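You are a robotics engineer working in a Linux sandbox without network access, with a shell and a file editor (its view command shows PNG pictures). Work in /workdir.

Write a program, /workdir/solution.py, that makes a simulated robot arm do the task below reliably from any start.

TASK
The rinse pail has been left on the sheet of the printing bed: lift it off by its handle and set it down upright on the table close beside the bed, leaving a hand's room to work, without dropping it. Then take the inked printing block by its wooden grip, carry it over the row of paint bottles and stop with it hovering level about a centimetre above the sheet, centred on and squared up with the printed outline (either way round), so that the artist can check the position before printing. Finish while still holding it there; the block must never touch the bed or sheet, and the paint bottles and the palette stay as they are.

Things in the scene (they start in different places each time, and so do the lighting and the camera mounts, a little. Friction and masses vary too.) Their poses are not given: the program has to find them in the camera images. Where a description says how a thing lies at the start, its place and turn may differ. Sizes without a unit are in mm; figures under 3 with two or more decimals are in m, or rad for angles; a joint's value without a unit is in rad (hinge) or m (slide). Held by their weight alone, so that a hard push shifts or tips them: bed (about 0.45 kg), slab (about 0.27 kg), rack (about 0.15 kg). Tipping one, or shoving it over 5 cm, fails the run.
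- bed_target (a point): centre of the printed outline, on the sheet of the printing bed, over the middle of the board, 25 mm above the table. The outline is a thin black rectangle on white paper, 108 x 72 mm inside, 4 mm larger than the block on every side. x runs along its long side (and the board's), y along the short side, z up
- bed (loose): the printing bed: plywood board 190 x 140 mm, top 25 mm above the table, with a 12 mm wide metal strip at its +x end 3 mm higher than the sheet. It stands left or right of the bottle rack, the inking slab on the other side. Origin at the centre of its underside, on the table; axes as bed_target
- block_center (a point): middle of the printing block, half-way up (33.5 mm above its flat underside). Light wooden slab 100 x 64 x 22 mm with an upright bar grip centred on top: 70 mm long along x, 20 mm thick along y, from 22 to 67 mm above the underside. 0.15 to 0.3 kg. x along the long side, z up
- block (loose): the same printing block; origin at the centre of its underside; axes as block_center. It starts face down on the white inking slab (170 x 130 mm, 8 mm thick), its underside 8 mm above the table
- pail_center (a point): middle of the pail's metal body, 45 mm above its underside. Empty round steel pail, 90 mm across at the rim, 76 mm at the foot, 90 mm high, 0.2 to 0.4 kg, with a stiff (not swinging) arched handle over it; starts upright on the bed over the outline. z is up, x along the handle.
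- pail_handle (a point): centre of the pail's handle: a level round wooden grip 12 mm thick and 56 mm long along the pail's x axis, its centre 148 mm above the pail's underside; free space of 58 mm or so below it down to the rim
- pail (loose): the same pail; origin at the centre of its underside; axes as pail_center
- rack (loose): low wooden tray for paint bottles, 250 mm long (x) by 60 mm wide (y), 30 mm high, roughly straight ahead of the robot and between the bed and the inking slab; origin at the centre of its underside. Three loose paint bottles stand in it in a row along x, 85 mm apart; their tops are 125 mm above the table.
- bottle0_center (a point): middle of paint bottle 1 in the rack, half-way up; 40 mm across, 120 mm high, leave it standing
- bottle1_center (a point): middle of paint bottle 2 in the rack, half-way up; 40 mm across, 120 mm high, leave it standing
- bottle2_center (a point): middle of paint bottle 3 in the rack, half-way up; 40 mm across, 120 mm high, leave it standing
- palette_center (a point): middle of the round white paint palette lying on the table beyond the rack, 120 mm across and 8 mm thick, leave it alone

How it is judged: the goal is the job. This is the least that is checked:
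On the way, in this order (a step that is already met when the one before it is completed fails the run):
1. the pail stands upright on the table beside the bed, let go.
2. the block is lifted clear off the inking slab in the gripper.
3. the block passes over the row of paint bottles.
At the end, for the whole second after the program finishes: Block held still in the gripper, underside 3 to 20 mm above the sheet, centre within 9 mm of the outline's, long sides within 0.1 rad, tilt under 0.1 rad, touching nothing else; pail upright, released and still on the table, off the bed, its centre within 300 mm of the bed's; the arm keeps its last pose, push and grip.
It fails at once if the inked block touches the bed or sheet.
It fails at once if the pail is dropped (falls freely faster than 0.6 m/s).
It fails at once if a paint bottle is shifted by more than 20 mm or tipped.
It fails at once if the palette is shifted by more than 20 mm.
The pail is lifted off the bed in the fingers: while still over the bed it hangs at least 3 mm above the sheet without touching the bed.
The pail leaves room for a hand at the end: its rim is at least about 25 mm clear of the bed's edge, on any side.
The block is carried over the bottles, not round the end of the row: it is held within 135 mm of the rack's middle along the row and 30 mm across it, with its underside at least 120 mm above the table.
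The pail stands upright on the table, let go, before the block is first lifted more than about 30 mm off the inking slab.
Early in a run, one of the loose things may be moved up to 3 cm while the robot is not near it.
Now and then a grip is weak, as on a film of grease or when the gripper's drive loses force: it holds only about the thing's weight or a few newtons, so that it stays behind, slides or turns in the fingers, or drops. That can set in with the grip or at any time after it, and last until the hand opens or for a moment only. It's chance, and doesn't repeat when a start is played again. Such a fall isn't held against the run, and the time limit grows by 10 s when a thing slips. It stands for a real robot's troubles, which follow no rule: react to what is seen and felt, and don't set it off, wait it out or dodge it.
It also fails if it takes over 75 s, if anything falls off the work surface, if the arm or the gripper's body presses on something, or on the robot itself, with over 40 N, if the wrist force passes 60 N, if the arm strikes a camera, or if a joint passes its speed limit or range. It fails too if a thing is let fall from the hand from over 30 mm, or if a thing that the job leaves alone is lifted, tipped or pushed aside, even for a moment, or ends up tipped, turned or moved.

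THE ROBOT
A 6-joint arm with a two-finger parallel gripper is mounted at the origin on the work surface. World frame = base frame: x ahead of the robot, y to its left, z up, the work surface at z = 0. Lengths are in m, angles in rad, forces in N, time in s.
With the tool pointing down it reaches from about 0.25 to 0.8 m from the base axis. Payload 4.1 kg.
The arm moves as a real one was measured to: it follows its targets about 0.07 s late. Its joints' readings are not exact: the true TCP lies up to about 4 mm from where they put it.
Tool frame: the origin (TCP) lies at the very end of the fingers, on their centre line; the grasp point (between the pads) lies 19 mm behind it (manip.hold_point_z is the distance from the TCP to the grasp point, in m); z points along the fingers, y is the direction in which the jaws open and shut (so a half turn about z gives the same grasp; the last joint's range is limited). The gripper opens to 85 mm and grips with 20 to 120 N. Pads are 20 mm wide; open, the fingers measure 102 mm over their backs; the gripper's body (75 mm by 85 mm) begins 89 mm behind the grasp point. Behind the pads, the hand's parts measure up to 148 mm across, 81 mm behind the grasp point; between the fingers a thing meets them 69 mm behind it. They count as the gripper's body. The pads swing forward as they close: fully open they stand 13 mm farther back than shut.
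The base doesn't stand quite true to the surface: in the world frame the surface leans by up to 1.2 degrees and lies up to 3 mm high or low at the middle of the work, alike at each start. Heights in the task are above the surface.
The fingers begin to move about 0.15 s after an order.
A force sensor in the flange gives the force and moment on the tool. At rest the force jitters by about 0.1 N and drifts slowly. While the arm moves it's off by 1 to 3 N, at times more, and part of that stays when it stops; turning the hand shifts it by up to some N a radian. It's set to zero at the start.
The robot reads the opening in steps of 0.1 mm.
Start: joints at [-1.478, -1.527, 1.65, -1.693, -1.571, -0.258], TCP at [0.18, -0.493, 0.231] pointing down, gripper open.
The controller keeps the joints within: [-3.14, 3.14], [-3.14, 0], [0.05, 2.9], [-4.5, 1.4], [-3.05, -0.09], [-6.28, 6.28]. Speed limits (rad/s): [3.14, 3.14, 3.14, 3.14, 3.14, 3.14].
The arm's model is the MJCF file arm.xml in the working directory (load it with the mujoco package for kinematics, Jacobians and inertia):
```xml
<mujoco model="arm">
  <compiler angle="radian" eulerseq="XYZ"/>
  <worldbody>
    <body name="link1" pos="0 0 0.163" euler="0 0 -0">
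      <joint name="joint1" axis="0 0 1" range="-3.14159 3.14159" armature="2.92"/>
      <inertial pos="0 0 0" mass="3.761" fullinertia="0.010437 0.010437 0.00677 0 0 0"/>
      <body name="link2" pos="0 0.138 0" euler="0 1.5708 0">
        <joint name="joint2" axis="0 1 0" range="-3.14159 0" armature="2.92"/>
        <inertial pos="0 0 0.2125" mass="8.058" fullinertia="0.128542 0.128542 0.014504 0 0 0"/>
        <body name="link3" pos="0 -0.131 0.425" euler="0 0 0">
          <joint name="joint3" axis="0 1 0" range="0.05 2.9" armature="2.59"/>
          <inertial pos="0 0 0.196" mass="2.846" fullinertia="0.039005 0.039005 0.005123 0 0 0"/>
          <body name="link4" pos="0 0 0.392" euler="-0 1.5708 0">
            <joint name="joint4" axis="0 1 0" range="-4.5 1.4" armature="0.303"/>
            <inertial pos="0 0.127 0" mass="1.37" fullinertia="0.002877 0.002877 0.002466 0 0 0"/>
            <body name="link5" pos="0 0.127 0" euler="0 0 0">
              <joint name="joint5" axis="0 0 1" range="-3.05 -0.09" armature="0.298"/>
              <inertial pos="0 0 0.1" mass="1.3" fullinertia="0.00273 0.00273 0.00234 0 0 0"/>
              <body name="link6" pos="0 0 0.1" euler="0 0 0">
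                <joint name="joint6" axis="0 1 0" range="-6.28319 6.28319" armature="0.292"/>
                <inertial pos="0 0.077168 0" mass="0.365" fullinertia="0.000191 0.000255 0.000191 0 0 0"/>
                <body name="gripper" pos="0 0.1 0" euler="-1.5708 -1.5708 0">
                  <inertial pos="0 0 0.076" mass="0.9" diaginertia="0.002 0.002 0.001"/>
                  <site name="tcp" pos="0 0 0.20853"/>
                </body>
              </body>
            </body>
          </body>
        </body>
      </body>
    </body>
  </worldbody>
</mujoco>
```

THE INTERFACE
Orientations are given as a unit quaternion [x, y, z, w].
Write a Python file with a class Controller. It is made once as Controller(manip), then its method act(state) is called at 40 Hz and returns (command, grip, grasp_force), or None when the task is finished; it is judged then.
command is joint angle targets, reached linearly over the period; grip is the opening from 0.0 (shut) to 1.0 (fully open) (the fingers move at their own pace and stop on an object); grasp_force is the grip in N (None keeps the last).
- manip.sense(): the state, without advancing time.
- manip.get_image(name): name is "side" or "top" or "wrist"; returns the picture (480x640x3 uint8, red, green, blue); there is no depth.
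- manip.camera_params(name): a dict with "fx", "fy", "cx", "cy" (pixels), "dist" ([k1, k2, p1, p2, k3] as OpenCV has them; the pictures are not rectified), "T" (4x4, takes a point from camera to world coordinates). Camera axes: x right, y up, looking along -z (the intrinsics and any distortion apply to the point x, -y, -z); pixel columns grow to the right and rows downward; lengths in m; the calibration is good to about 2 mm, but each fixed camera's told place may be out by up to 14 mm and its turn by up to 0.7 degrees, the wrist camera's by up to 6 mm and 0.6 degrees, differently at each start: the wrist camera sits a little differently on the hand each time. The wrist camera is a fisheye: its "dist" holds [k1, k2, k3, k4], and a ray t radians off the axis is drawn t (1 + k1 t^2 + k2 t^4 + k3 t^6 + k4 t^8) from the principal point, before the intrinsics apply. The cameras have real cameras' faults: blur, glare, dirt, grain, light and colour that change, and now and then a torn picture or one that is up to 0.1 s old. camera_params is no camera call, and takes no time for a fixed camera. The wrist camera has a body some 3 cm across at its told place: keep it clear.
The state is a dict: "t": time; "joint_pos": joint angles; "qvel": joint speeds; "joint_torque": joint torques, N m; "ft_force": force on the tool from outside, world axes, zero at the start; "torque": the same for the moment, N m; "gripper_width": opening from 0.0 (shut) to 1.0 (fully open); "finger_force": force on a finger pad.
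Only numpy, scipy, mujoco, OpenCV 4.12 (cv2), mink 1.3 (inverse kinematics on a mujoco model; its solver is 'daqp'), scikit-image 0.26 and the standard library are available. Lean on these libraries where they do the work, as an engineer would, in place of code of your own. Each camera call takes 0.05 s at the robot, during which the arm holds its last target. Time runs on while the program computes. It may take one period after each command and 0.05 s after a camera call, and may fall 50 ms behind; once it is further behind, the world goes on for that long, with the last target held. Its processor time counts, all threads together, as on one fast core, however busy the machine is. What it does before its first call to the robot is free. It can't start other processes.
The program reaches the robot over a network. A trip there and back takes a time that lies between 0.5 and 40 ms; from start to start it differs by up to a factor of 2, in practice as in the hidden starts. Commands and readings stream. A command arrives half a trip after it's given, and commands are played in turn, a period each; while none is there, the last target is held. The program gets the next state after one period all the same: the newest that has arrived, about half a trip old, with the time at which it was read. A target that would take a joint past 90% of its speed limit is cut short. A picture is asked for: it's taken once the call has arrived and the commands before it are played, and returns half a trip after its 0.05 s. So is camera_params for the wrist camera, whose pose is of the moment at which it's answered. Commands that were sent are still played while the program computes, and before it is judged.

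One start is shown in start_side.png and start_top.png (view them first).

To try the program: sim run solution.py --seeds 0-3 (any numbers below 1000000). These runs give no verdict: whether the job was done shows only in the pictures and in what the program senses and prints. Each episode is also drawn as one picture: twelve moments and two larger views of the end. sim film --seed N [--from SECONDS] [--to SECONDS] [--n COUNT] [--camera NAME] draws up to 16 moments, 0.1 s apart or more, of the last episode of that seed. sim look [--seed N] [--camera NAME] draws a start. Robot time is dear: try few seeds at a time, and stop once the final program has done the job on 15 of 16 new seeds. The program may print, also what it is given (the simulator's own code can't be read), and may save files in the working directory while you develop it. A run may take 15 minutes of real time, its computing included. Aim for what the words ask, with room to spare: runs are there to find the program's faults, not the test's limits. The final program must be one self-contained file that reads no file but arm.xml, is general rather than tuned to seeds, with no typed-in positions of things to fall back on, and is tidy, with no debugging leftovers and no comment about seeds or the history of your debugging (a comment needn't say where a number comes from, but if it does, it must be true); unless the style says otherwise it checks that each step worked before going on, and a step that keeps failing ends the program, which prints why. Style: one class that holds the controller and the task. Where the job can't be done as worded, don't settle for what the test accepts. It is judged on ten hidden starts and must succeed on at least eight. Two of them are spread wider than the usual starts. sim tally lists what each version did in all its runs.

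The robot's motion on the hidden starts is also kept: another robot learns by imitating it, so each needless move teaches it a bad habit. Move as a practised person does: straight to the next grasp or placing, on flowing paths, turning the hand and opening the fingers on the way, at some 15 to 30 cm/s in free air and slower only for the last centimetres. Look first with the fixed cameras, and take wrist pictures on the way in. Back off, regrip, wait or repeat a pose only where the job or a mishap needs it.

View /workdir/start_side.png

View /workdir/start_top.png

```bash
cd /workdir; ls -la; cat arm.xml; sim --help; sim run --help; sim look --help; sim film --help; nproc; python -V
```

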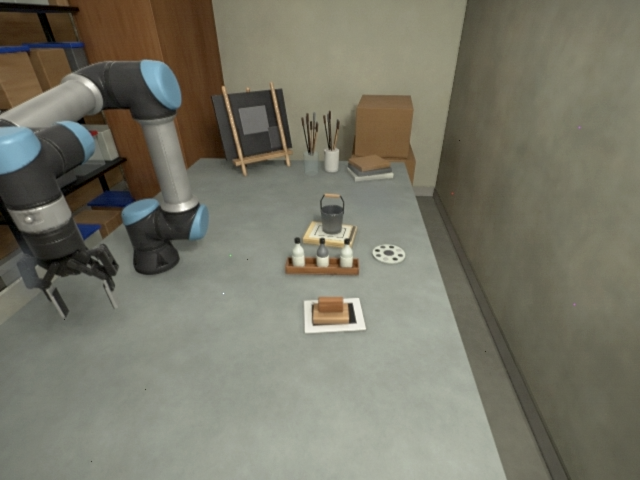

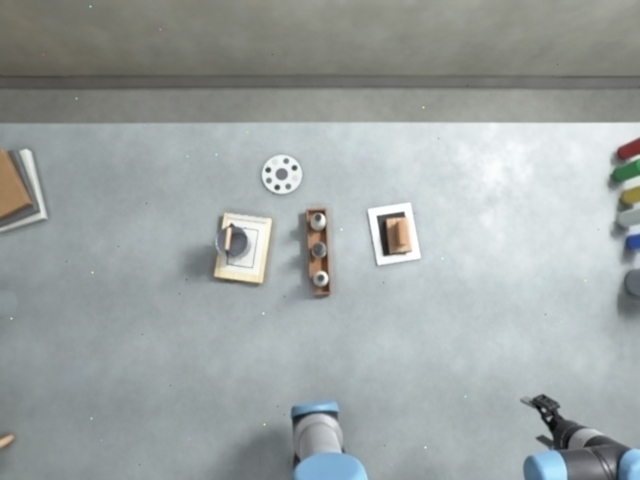

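```text
total 636
drwxr-xr-x  3 agent agent   4096 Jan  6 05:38 .
drwxr-xr-x 23 root  root    4096 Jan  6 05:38 ..
-rw-r--r--  1 agent agent   1909 Jan  1  1970 arm.xml
drwxr-xr-x  2 agent agent   4096 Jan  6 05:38 pics
-rw-r--r--  1 agent agent 342891 Jan  1  1970 start_side.png
-rw-r--r--  1 agent agent 288574 Jan  1  1970 start_top.png
<mujoco model="arm">
  <compiler angle="radian" eulerseq="XYZ"/>
  <worldbody>
    <body name="link1" pos="0 0 0.163" euler="0 0 -0">
      <joint name="joint1" axis="0 0 1" range="-3.14159 3.14159" armature="2.92"/>
      <inertial pos="0 0 0" mass="3.761" fullinertia="0.010437 0.010437 0.00677 0 0 0"/>
      <body name="link2" pos="0 0.138 0" euler="0 1.5708 0">
        <joint name="joint2" axis="0 1 0" range="-3.14159 0" armature="2.92"/>
        <inertial pos="0 0 0.2125" mass="8.058" fullinertia="0.128542 0.128542 0.014504 0 0 0"/>
        <body name="link3" pos="0 -0.131 0.425" euler="0 0 0">
          <joint name="joint3" axis="0 1 0" range="0.05 2.9" armature="2.59"/>
          <inertial pos="0 0 0.196" mass="2.846" fullinertia="0.039005 0.039005 0.005123 0 0 0"/>
          <body name="link4" pos="0 0 0.392" euler="-0 1.5708 0">
            <joint name="joint4" axis="0 1 0" range="-4.5 1.4" armature="0.303"/>
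            <inertial pos="0 0.127 0" mass="1.37" fullinertia="0.002877 0.002877 0.002466 0 0 0"/>
            <body name="link5" pos="0 0.127 0" euler="0 0 0">
              <joint name="joint5" axis="0 0 1" range="-3.05 -0.09" armature="0.298"/>
              <inertial pos="0 0 0.1" mass="1.3" fullinertia="0.00273 0.00273 0.00234 0 0 0"/>
              <body name="link6" pos="0 0 0.1" euler="0 0 0">
                <joint name="joint6" axis="0 1 0" range="-6.28319 6.28319" armature="0.292"/>
                <inertial pos="0 0.077168 0" mass="0.365" fullinertia="0.000191 0.000255 0.000191 0 0 0"/>
                <body name="gripper" pos="0 0.1 0" euler="-1.5708 -1.5708 0">
                  <inertial pos="0 0 0.076" mass="0.9" diaginertia="0.002 0.002 0.001"/>
                  <site name="tcp" pos="0 0 0.20853"/>
                </body>
              </body>
            </body>
          </body>
        </body>
      </body>
    </body>
  </worldbody>
</mujoco>usage: sim [-h] {run,look,film,tally} ...

positional arguments:
  {run,look,film,tally}

options:
  -h, --help            show this help message and exit
usage: sim run [-h] [--seeds SEEDS] [--film] program

positional arguments:
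  program

options:
  -h, --help     show this help message and exit
  --seeds SEEDS
  --film
usage: sim look [-h] [--seed SEED] [--camera CAMERA]

options:
  -h, --help       show this help message and exit
  --seed SEED
  --camera CAMERA
usage: sim film [-h] [--seed SEED] [--from START] [--to STOP] [--n N]
                [--camera CAMERA]

options:
  -h, --help       show this help message and exit
  --seed SEED
  --from START
  --to STOP
  --n N
  --camera CAMERA
4
Python 3.13.15
```

```bash
cd /workdir; for s in 1 2 3; do sim look --seed $s; done; sim look --seed 1 --camera wrist; ls pics; sim tally
```

```text
picture: /workdir/pics/look_1.png
picture: /workdir/pics/look_2.png
picture: /workdir/pics/look_3.png
picture: /workdir/pics/look_4.png
look_1.png
look_2.png
look_3.png
look_4.png
no runs yet
```

View /workdir/pics/look_1.png

View /workdir/pics/look_2.png

View /workdir/pics/look_4.png

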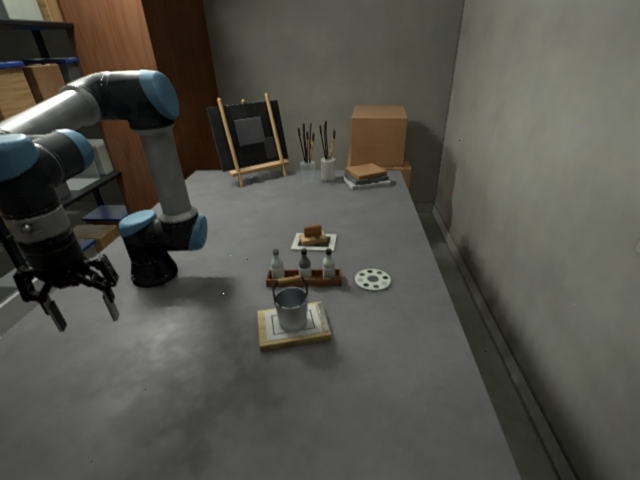

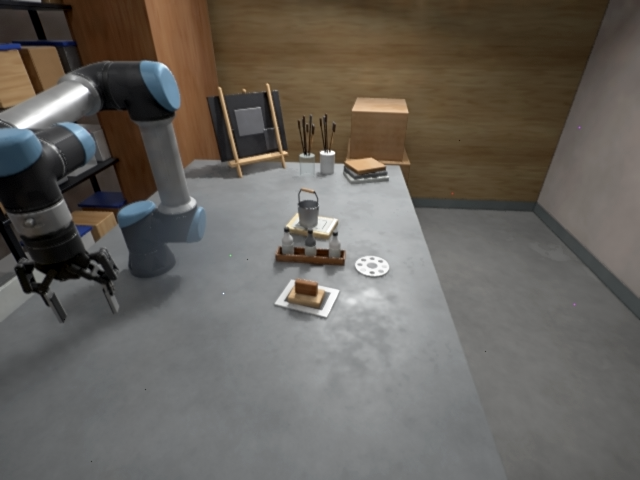

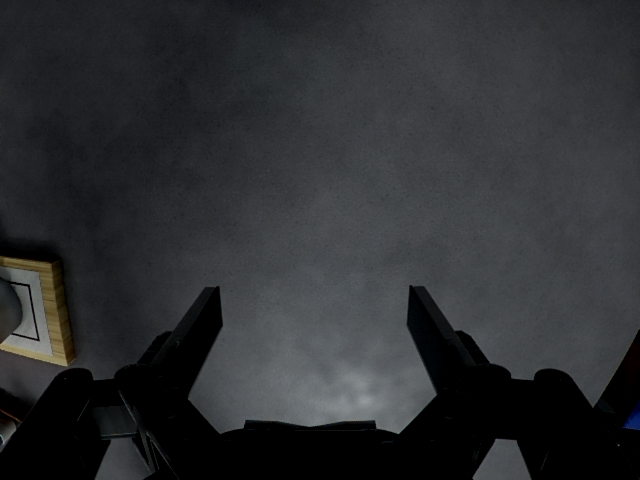

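```bash
cd /workdir; mkdir -p dev data; cat > dev/cap.py <<'E'
import numpy as np, pickle, time, os
class Controller:
    def __init__(s, m):
        s.m=m
    def act(s, st):
        m=s.m; d={'st':st}
        for c in ['top','side','wrist']:
            d[c]=[m.get_image(c) for _ in range(2)]; d[c+'_p']=m.camera_params(c)
        n=len([f for f in os.listdir('/workdir/data') if f.startswith('cap')])
        pickle.dump(d,open('/workdir/data/cap%03d_%d.pkl'%(n,os.getpid()),'wb'))
        np.set_printoptions(precision=4,suppress=True)
        if n==0: print(st,m.hold_point_z,[a for a in dir(m) if a[0]!='_'], d['top_p'],d['side_p'],d['wrist_p'])
        print(n,m.sense()['t'])
        return None
E
time sim run dev/cap.py --seeds 0-11; ls data pics
```

```text
seed 0: ran (1.83 s)
  peaks (forces smoothed over 0.04 s; joint_speed as a share of its limit): {'wrist_N': 0.03, 'joint_speed': 0.0}
  printed:
    3 0.5167
seed 1: ran (1.74 s)
  peaks (forces smoothed over 0.04 s; joint_speed as a share of its limit): {'wrist_N': 0.03, 'joint_speed': 0.0}
  printed:
    2 0.4333
seed 2: ran (1.74 s)
  peaks (forces smoothed over 0.04 s; joint_speed as a share of its limit): {'wrist_N': 0.03, 'joint_speed': 0.0}
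  printed:
    1 0.4333
seed 3: ran (1.73 s)
  peaks (forces smoothed over 0.04 s; joint_speed as a share of its limit): {'wrist_N': 0.03, 'joint_speed': 0.0}
  printed:
    {'t': 0.0, 'joint_pos': array([-1.4781, -1.5271,  1.6496, -1.6932, -1.5708, -0.2581]), 'qvel': array([-0.0008,  0.0007,  0.0001,  0.0009,  0.    , -0.0004]), 'joint_torque': array([  0.2475, -25.3322, -22.9085,  -2.4818,   0.0283,  -0.0074]), 'ft_force': array([0., 0., 0.]), 'torque': array([-0.0066,  0.001 ,  0.005 ]), 'finger_force': 0.0, 'gripper_width': 0.9997189695550351} 0.0188 ['IKError', 'camera_params', 'get_image', 'hold_point_z', 'sense'] {'fx': 438.34666666666664, 'fy': 438.34666666666664, 'cx': 319.5, 'cy': 239.5, 'dist': array([-0.05,  0.06,  0.  ,  0.  ,  0.  ]), 'T': array([[ 0.0237,  0.997 , -0.0743,  0.4954],
           [-0.9997,  0.024 ,  0.0035,  0.0279],
           [ 0.0053,  0.0742,  0.9972,  1.3015],
           [ 0.    ,  0.    ,  0.    ,  1.    ]])} {'fx': 348.24, 'fy': 348.24, 'cx': 324.18, 'cy': 243.70000000000002, 'dist': array([0., 0., 0., 0., 0.]), 'T': array([[ 0.9975, -0.0413,  0.0575,  0.6599],
           [ 0.0705,  0.5093, -0.8577, -0.9477],
           [ 0.0062,  0.8596,  0.5109,  0.6903],
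           [ 0.    ,  0.    ,  0.    ,  1.    ]])} {'fx': 419.3, 'fy': 419.0, 'cx': 319.5, 'cy': 239.5, 'dist': array([-0.012,  0.   ,  0.   ,  0.   ]), 'T': array([[-0.9391,  0.3336,  0.083 ,  0.2071],
           [-0.3438, -0.911 , -0.2278, -0.5596],
           [-0.0004, -0.2424,  0.9702,  0.4194],
           [ 0.    ,  0.    ,  0.    ,  1.    ]])}
    0 0.425
seed 4: ran (1.76 s)
  peaks (forces smoothed over 0.04 s; joint_speed as a share of its limit): {'wrist_N': 0.03, 'joint_speed': 0.0}
  printed:
    4 0.45
seed 5: ran (1.73 s)
  peaks (forces smoothed over 0.04 s; joint_speed as a share of its limit): {'wrist_N': 0.03, 'joint_speed': 0.0}
  printed:
    5 0.425
seed 6: ran (1.77 s)
  peaks (forces smoothed over 0.04 s; joint_speed as a share of its limit): {'wrist_N': 0.03, 'joint_speed': 0.0}
  printed:
    6 0.4667
seed 7: ran (1.79 s)
  peaks (forces smoothed over 0.04 s; joint_speed as a share of its limit): {'wrist_N': 0.03, 'joint_speed': 0.0}
  printed:
    7 0.4833
seed 8: ran (1.81 s)
  peaks (forces smoothed over 0.04 s; joint_speed as a share of its limit): {'wrist_N': 0.03, 'joint_speed': 0.0}
  printed:
    8 0.4917
seed 9: ran (1.82 s)
  peaks (forces smoothed over 0.04 s; joint_speed as a share of its limit): {'wrist_N': 0.03, 'joint_speed': 0.0}
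  printed:
    9 0.5083
seed 10: ran (1.74 s)
  peaks (forces smoothed over 0.04 s; joint_speed as a share of its limit): {'wrist_N': 0.03, 'joint_speed': 0.0}
  printed:
    10 0.4333
seed 11: ran (1.76 s)
  peaks (forces smoothed over 0.04 s; joint_speed as a share of its limit): {'wrist_N': 0.03, 'joint_speed': 0.0}
  printed:
    11 0.45
12 run
data:
cap000_1142.pkl
cap001_1144.pkl
cap002_1141.pkl
cap003_1147.pkl
cap004_2442.pkl
cap005_2473.pkl
cap006_2477.pkl
cap007_2527.pkl
cap008_3746.pkl
cap009_3812.pkl
cap010_3824.pkl
cap011_3926.pkl

pics:
look_1.png
look_2.png
look_3.png
look_4.png

real	0m14.976s
user	0m0.017s
sys	0m0.008s
```

```bash
cd /workdir; cat > dev/v.py <<'E'
import pickle,glob,cv2,numpy as np,mujoco
np.set_printoptions(precision=4,suppress=True)
m=mujoco.MjModel.from_xml_path('arm.xml');dd=mujoco.MjData(m)
A=[];B=[]
for f in sorted(glob.glob('data/cap*')):
    d=pickle.load(open(f,'rb'))
    dd.qpos[:]=d['st']['joint_pos'];mujoco.mj_kinematics(m,dd)
    T=np.eye(4);T[:3,:3]=dd.site_xmat[0].reshape(3,3);T[:3,3]=dd.site_xpos[0]
    X=np.linalg.inv(T)@d['wrist_p']['T']
    print(X[:3,3],X[:3,2],X[:3,0],d['top_p']['T'][:3,3],d['side_p']['T'][:3,3])
    A.append(cv2.resize(d['top'][0][120:340,160:480],None,fx=2,fy=2,interpolation=cv2.INTER_CUBIC))
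    B.append(cv2.resize(d['side'][0][170:370,220:430],None,fx=2.3,fy=2.3,interpolation=cv2.INTER_CUBIC))
print(T)
def tile(A,n): return np.vstack([np.hstack(A[i:i+n]) for i in range(0,len(A),n)])[...,::-1]
cv2.imwrite('pics/a.png',tile(A,3));cv2.imwrite('pics/b.png',tile(B,4))
E
python dev/v.py
```

View /workdir/pics/a.png

View /workdir/pics/b.png

```text
[ 0.0717 -0.0022 -0.1882] [ 0.2424  0.0003 -0.9702] [0.0001 1.     0.0003] [0.4954 0.0279 1.3015] [ 0.6599 -0.9477  0.6903]
[ 0.0717 -0.0022 -0.1882] [ 0.2423  0.0003 -0.9702] [0.0001 1.     0.0003] [0.4833 0.0442 1.3021] [ 0.6789 -0.9566  0.7244]
[ 0.0717 -0.0022 -0.1882] [ 0.2423  0.0003 -0.9702] [0.0001 1.     0.0003] [0.4648 0.0309 1.2881] [ 0.6803 -0.9657  0.7013]
[ 0.0717 -0.0022 -0.1882] [ 0.2423  0.0003 -0.9702] [0.0001 1.     0.0003] [0.4922 0.0172 1.2734] [ 0.6805 -0.9793  0.686 ]
[ 0.0717 -0.0022 -0.1882] [ 0.2423  0.0003 -0.9702] [0.0001 1.     0.0003] [0.4675 0.0167 1.2881] [ 0.6956 -0.9954  0.7163]
[ 0.0717 -0.0022 -0.1882] [ 0.2424  0.0003 -0.9702] [0.0001 1.     0.0003] [0.4789 0.0401 1.2778] [ 0.659  -0.9697  0.7113]
[ 0.0717 -0.0022 -0.1882] [ 0.2423  0.0003 -0.9702] [0.0002 1.     0.0004] [0.5025 0.0161 1.2861] [ 0.6774 -0.9711  0.7055]
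[ 0.0717 -0.0022 -0.1882] [ 0.2424  0.0003 -0.9702] [0.0001 1.     0.0003] [0.4595 0.0171 1.2743] [ 0.6602 -0.9789  0.7114]
[ 0.0717 -0.0022 -0.1882] [ 0.2424  0.0003 -0.9702] [0.0002 1.     0.0003] [0.5007 0.033  1.2905] [ 0.693  -0.9817  0.7302]
[ 0.0717 -0.0022 -0.1882] [ 0.2423  0.0003 -0.9702] [0.0001 1.     0.0003] [0.4844 0.0322 1.2966] [ 0.6922 -0.96    0.7058]
[ 0.0717 -0.0022 -0.1882] [ 0.2423  0.0003 -0.9702] [0.0001 1.     0.0003] [0.5064 0.0139 1.3   ] [ 0.697  -0.9532  0.73  ]
[ 0.0717 -0.0022 -0.1882] [ 0.2424  0.0003 -0.9702] [0.0001 1.     0.0003] [0.4716 0.0201 1.302 ] [ 0.6902 -0.9817  0.7373]
[[ 0.3437 -0.9391  0.      0.1804]
 [-0.9391 -0.3437  0.0001 -0.493 ]
 [-0.     -0.     -1.      0.2312]
 [ 0.      0.      0.      1.    ]]
```

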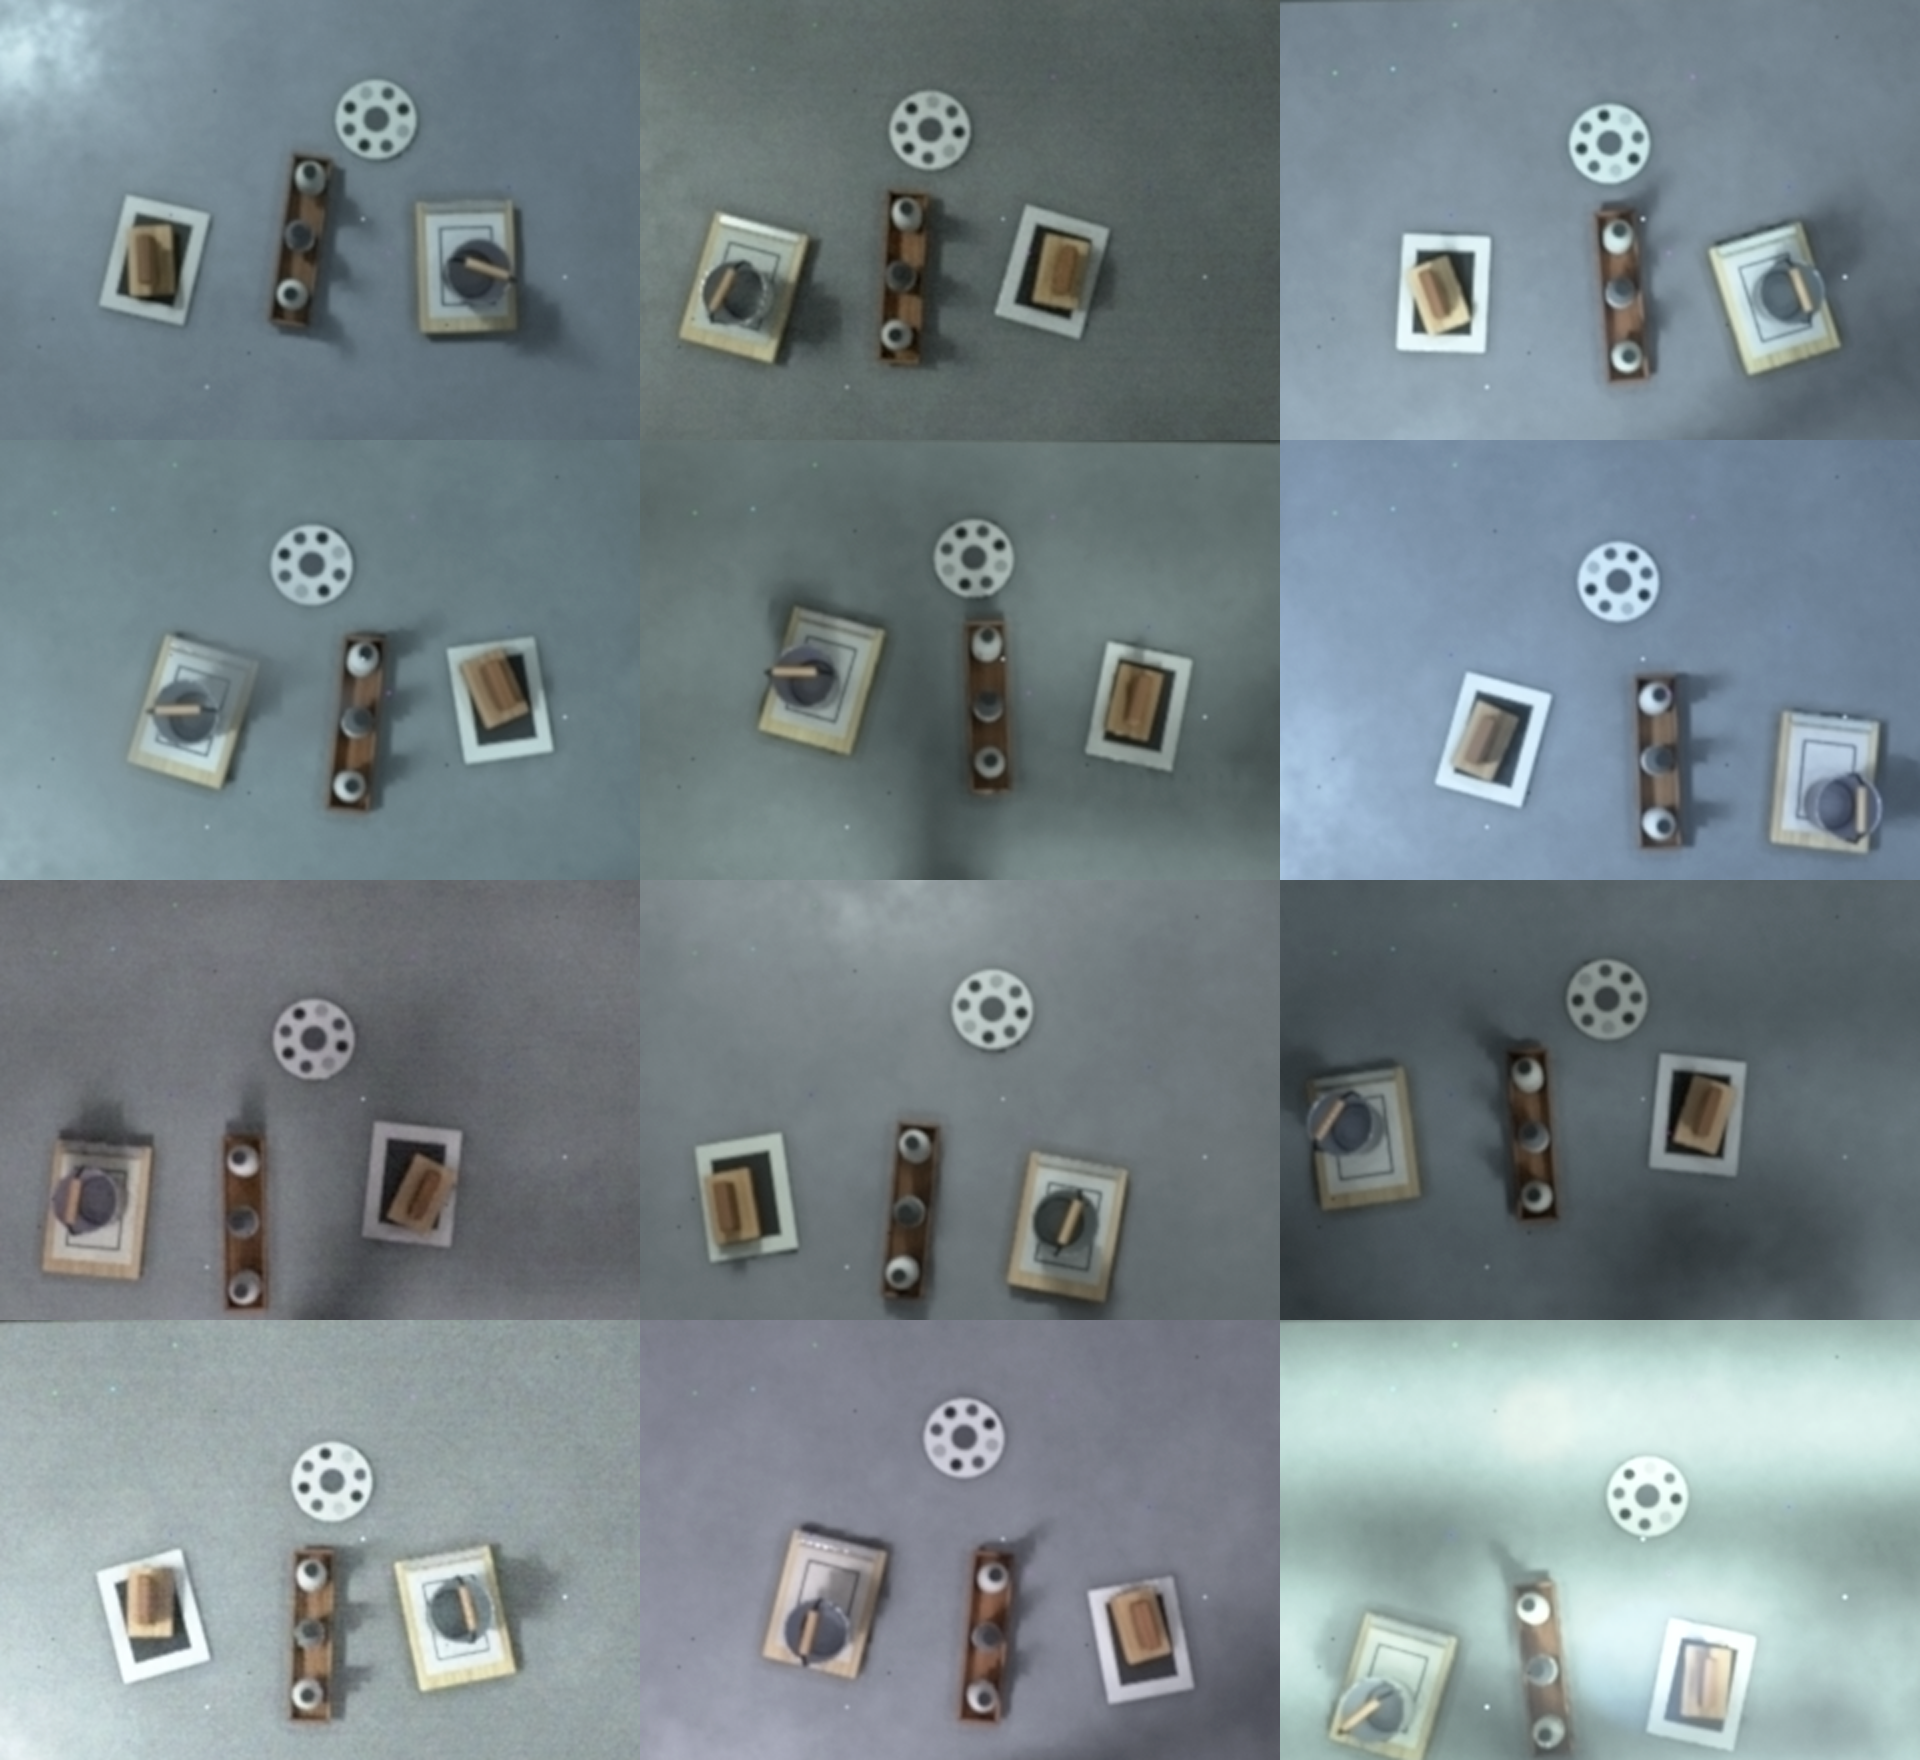

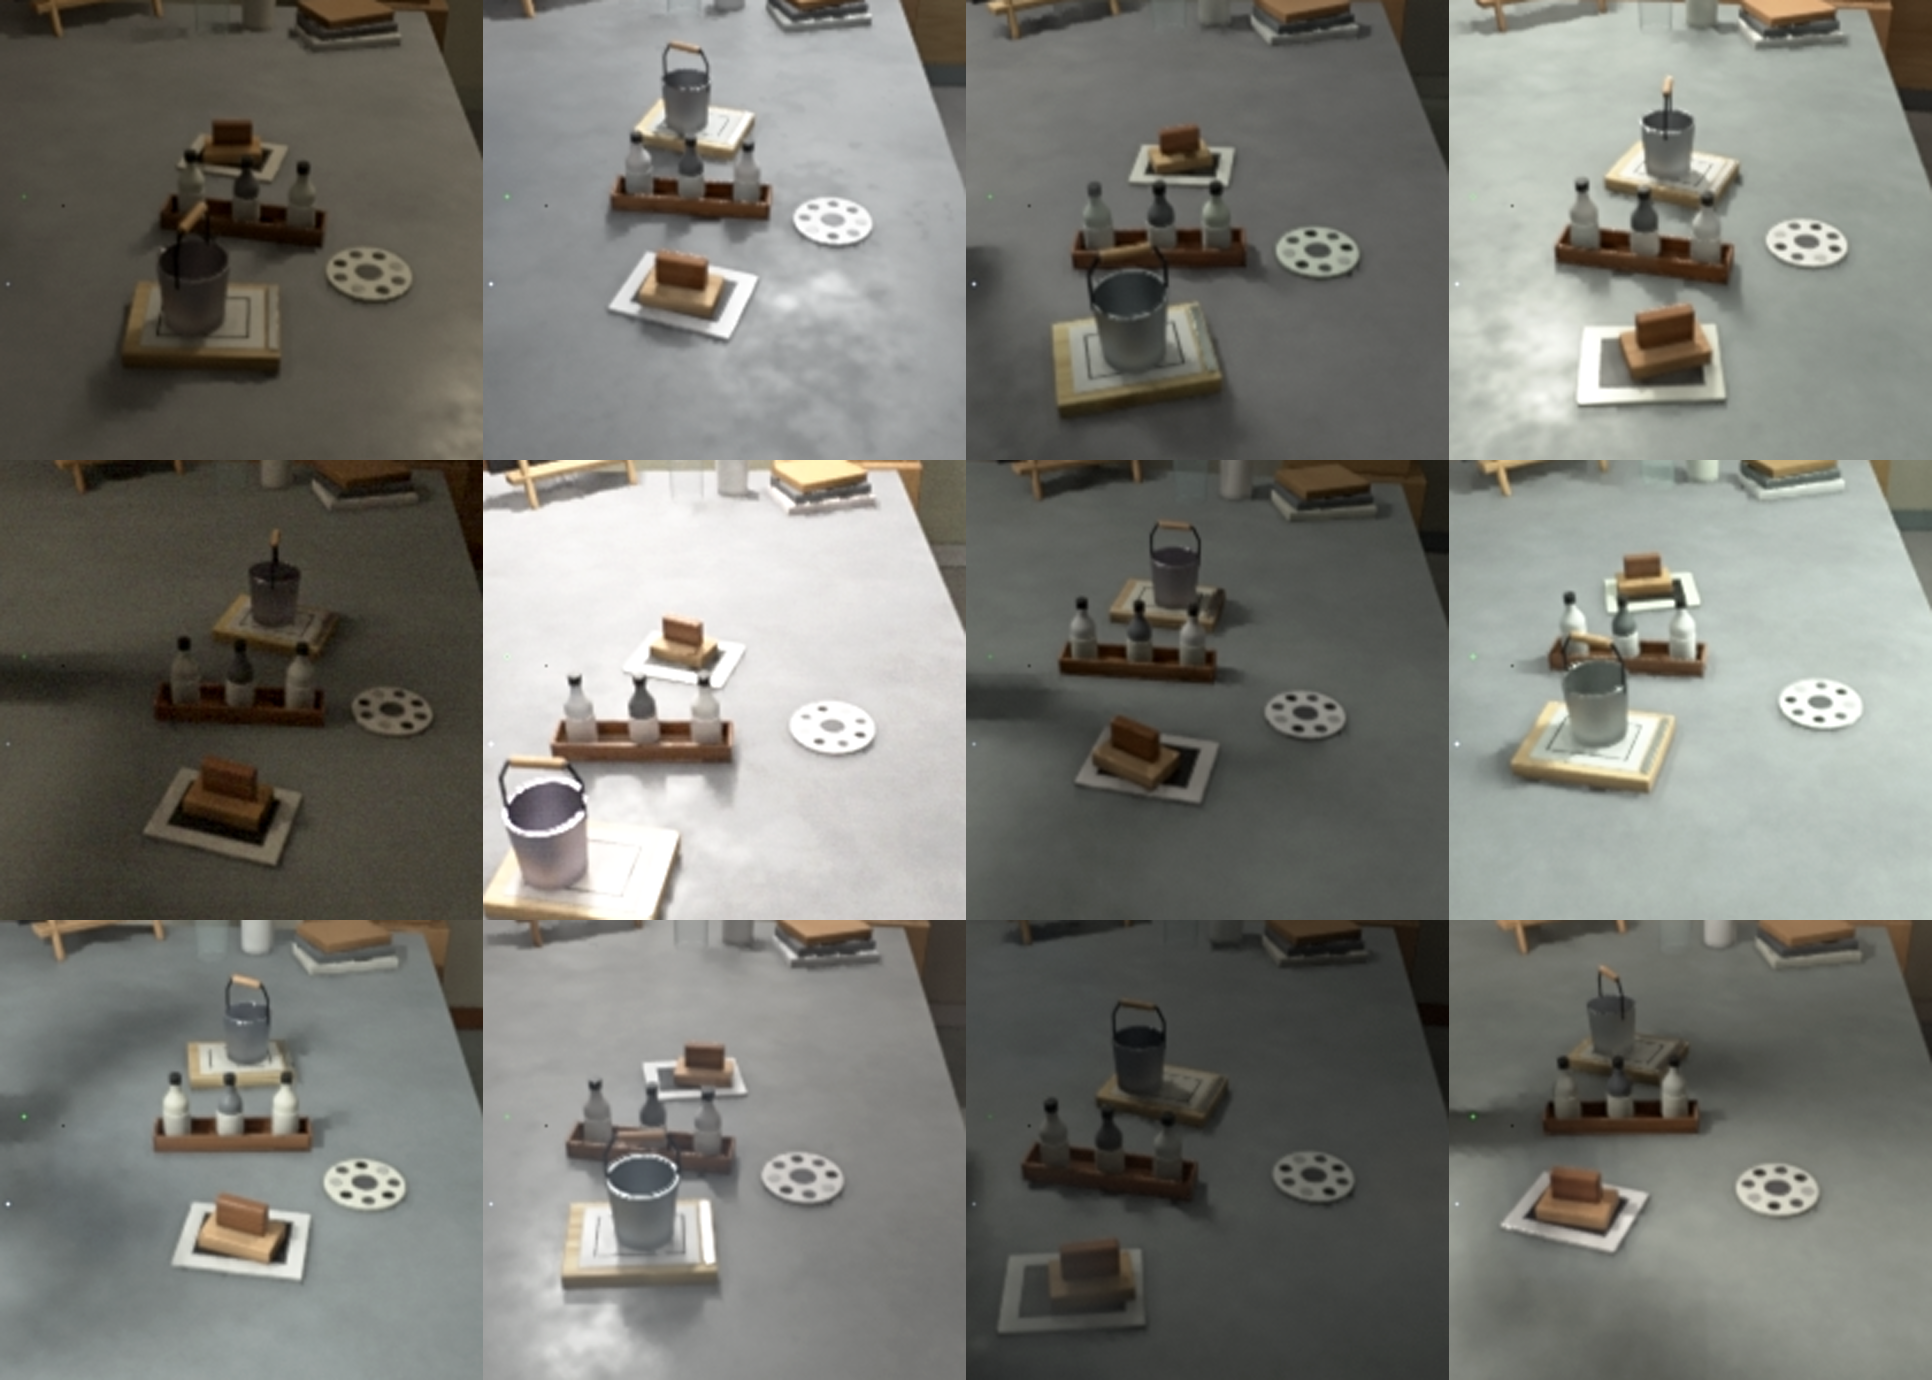

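```bash
cd /workdir; cat > dev/v2.py <<'E'
import pickle,glob,cv2,numpy as np
A=[];B=[];W=[]
for f in sorted(glob.glob('data/cap*')):
    d=pickle.load(open(f,'rb'))
    w=d['wrist'][0];W.append((255*(w/255.)**0.6).astype(np.uint8))
    I=cv2.GaussianBlur(d['top'][0].astype(np.float32),(0,0),.7)[150:350,160:480]
    L=np.log(I+12)
    a=L[...,0]-L[...,1]; b=L[...,0]-L[...,2]
    a-=np.median(a);b-=np.median(b)
    A.append(cv2.resize(np.hstack([a*500+60,b*300+60]).clip(0,255).astype(np.uint8),None,fx=1.5,fy=1.5))
def tile(A,n): return np.vstack([np.hstack(A[i:i+n]) for i in range(0,len(A),n)])
cv2.imwrite('pics/a.png',tile(A,2));cv2.imwrite('pics/b.png',tile(W,3)[...,::-1])
E
python dev/v2.py
```

View /workdir/pics/a.png

View /workdir/pics/b.png

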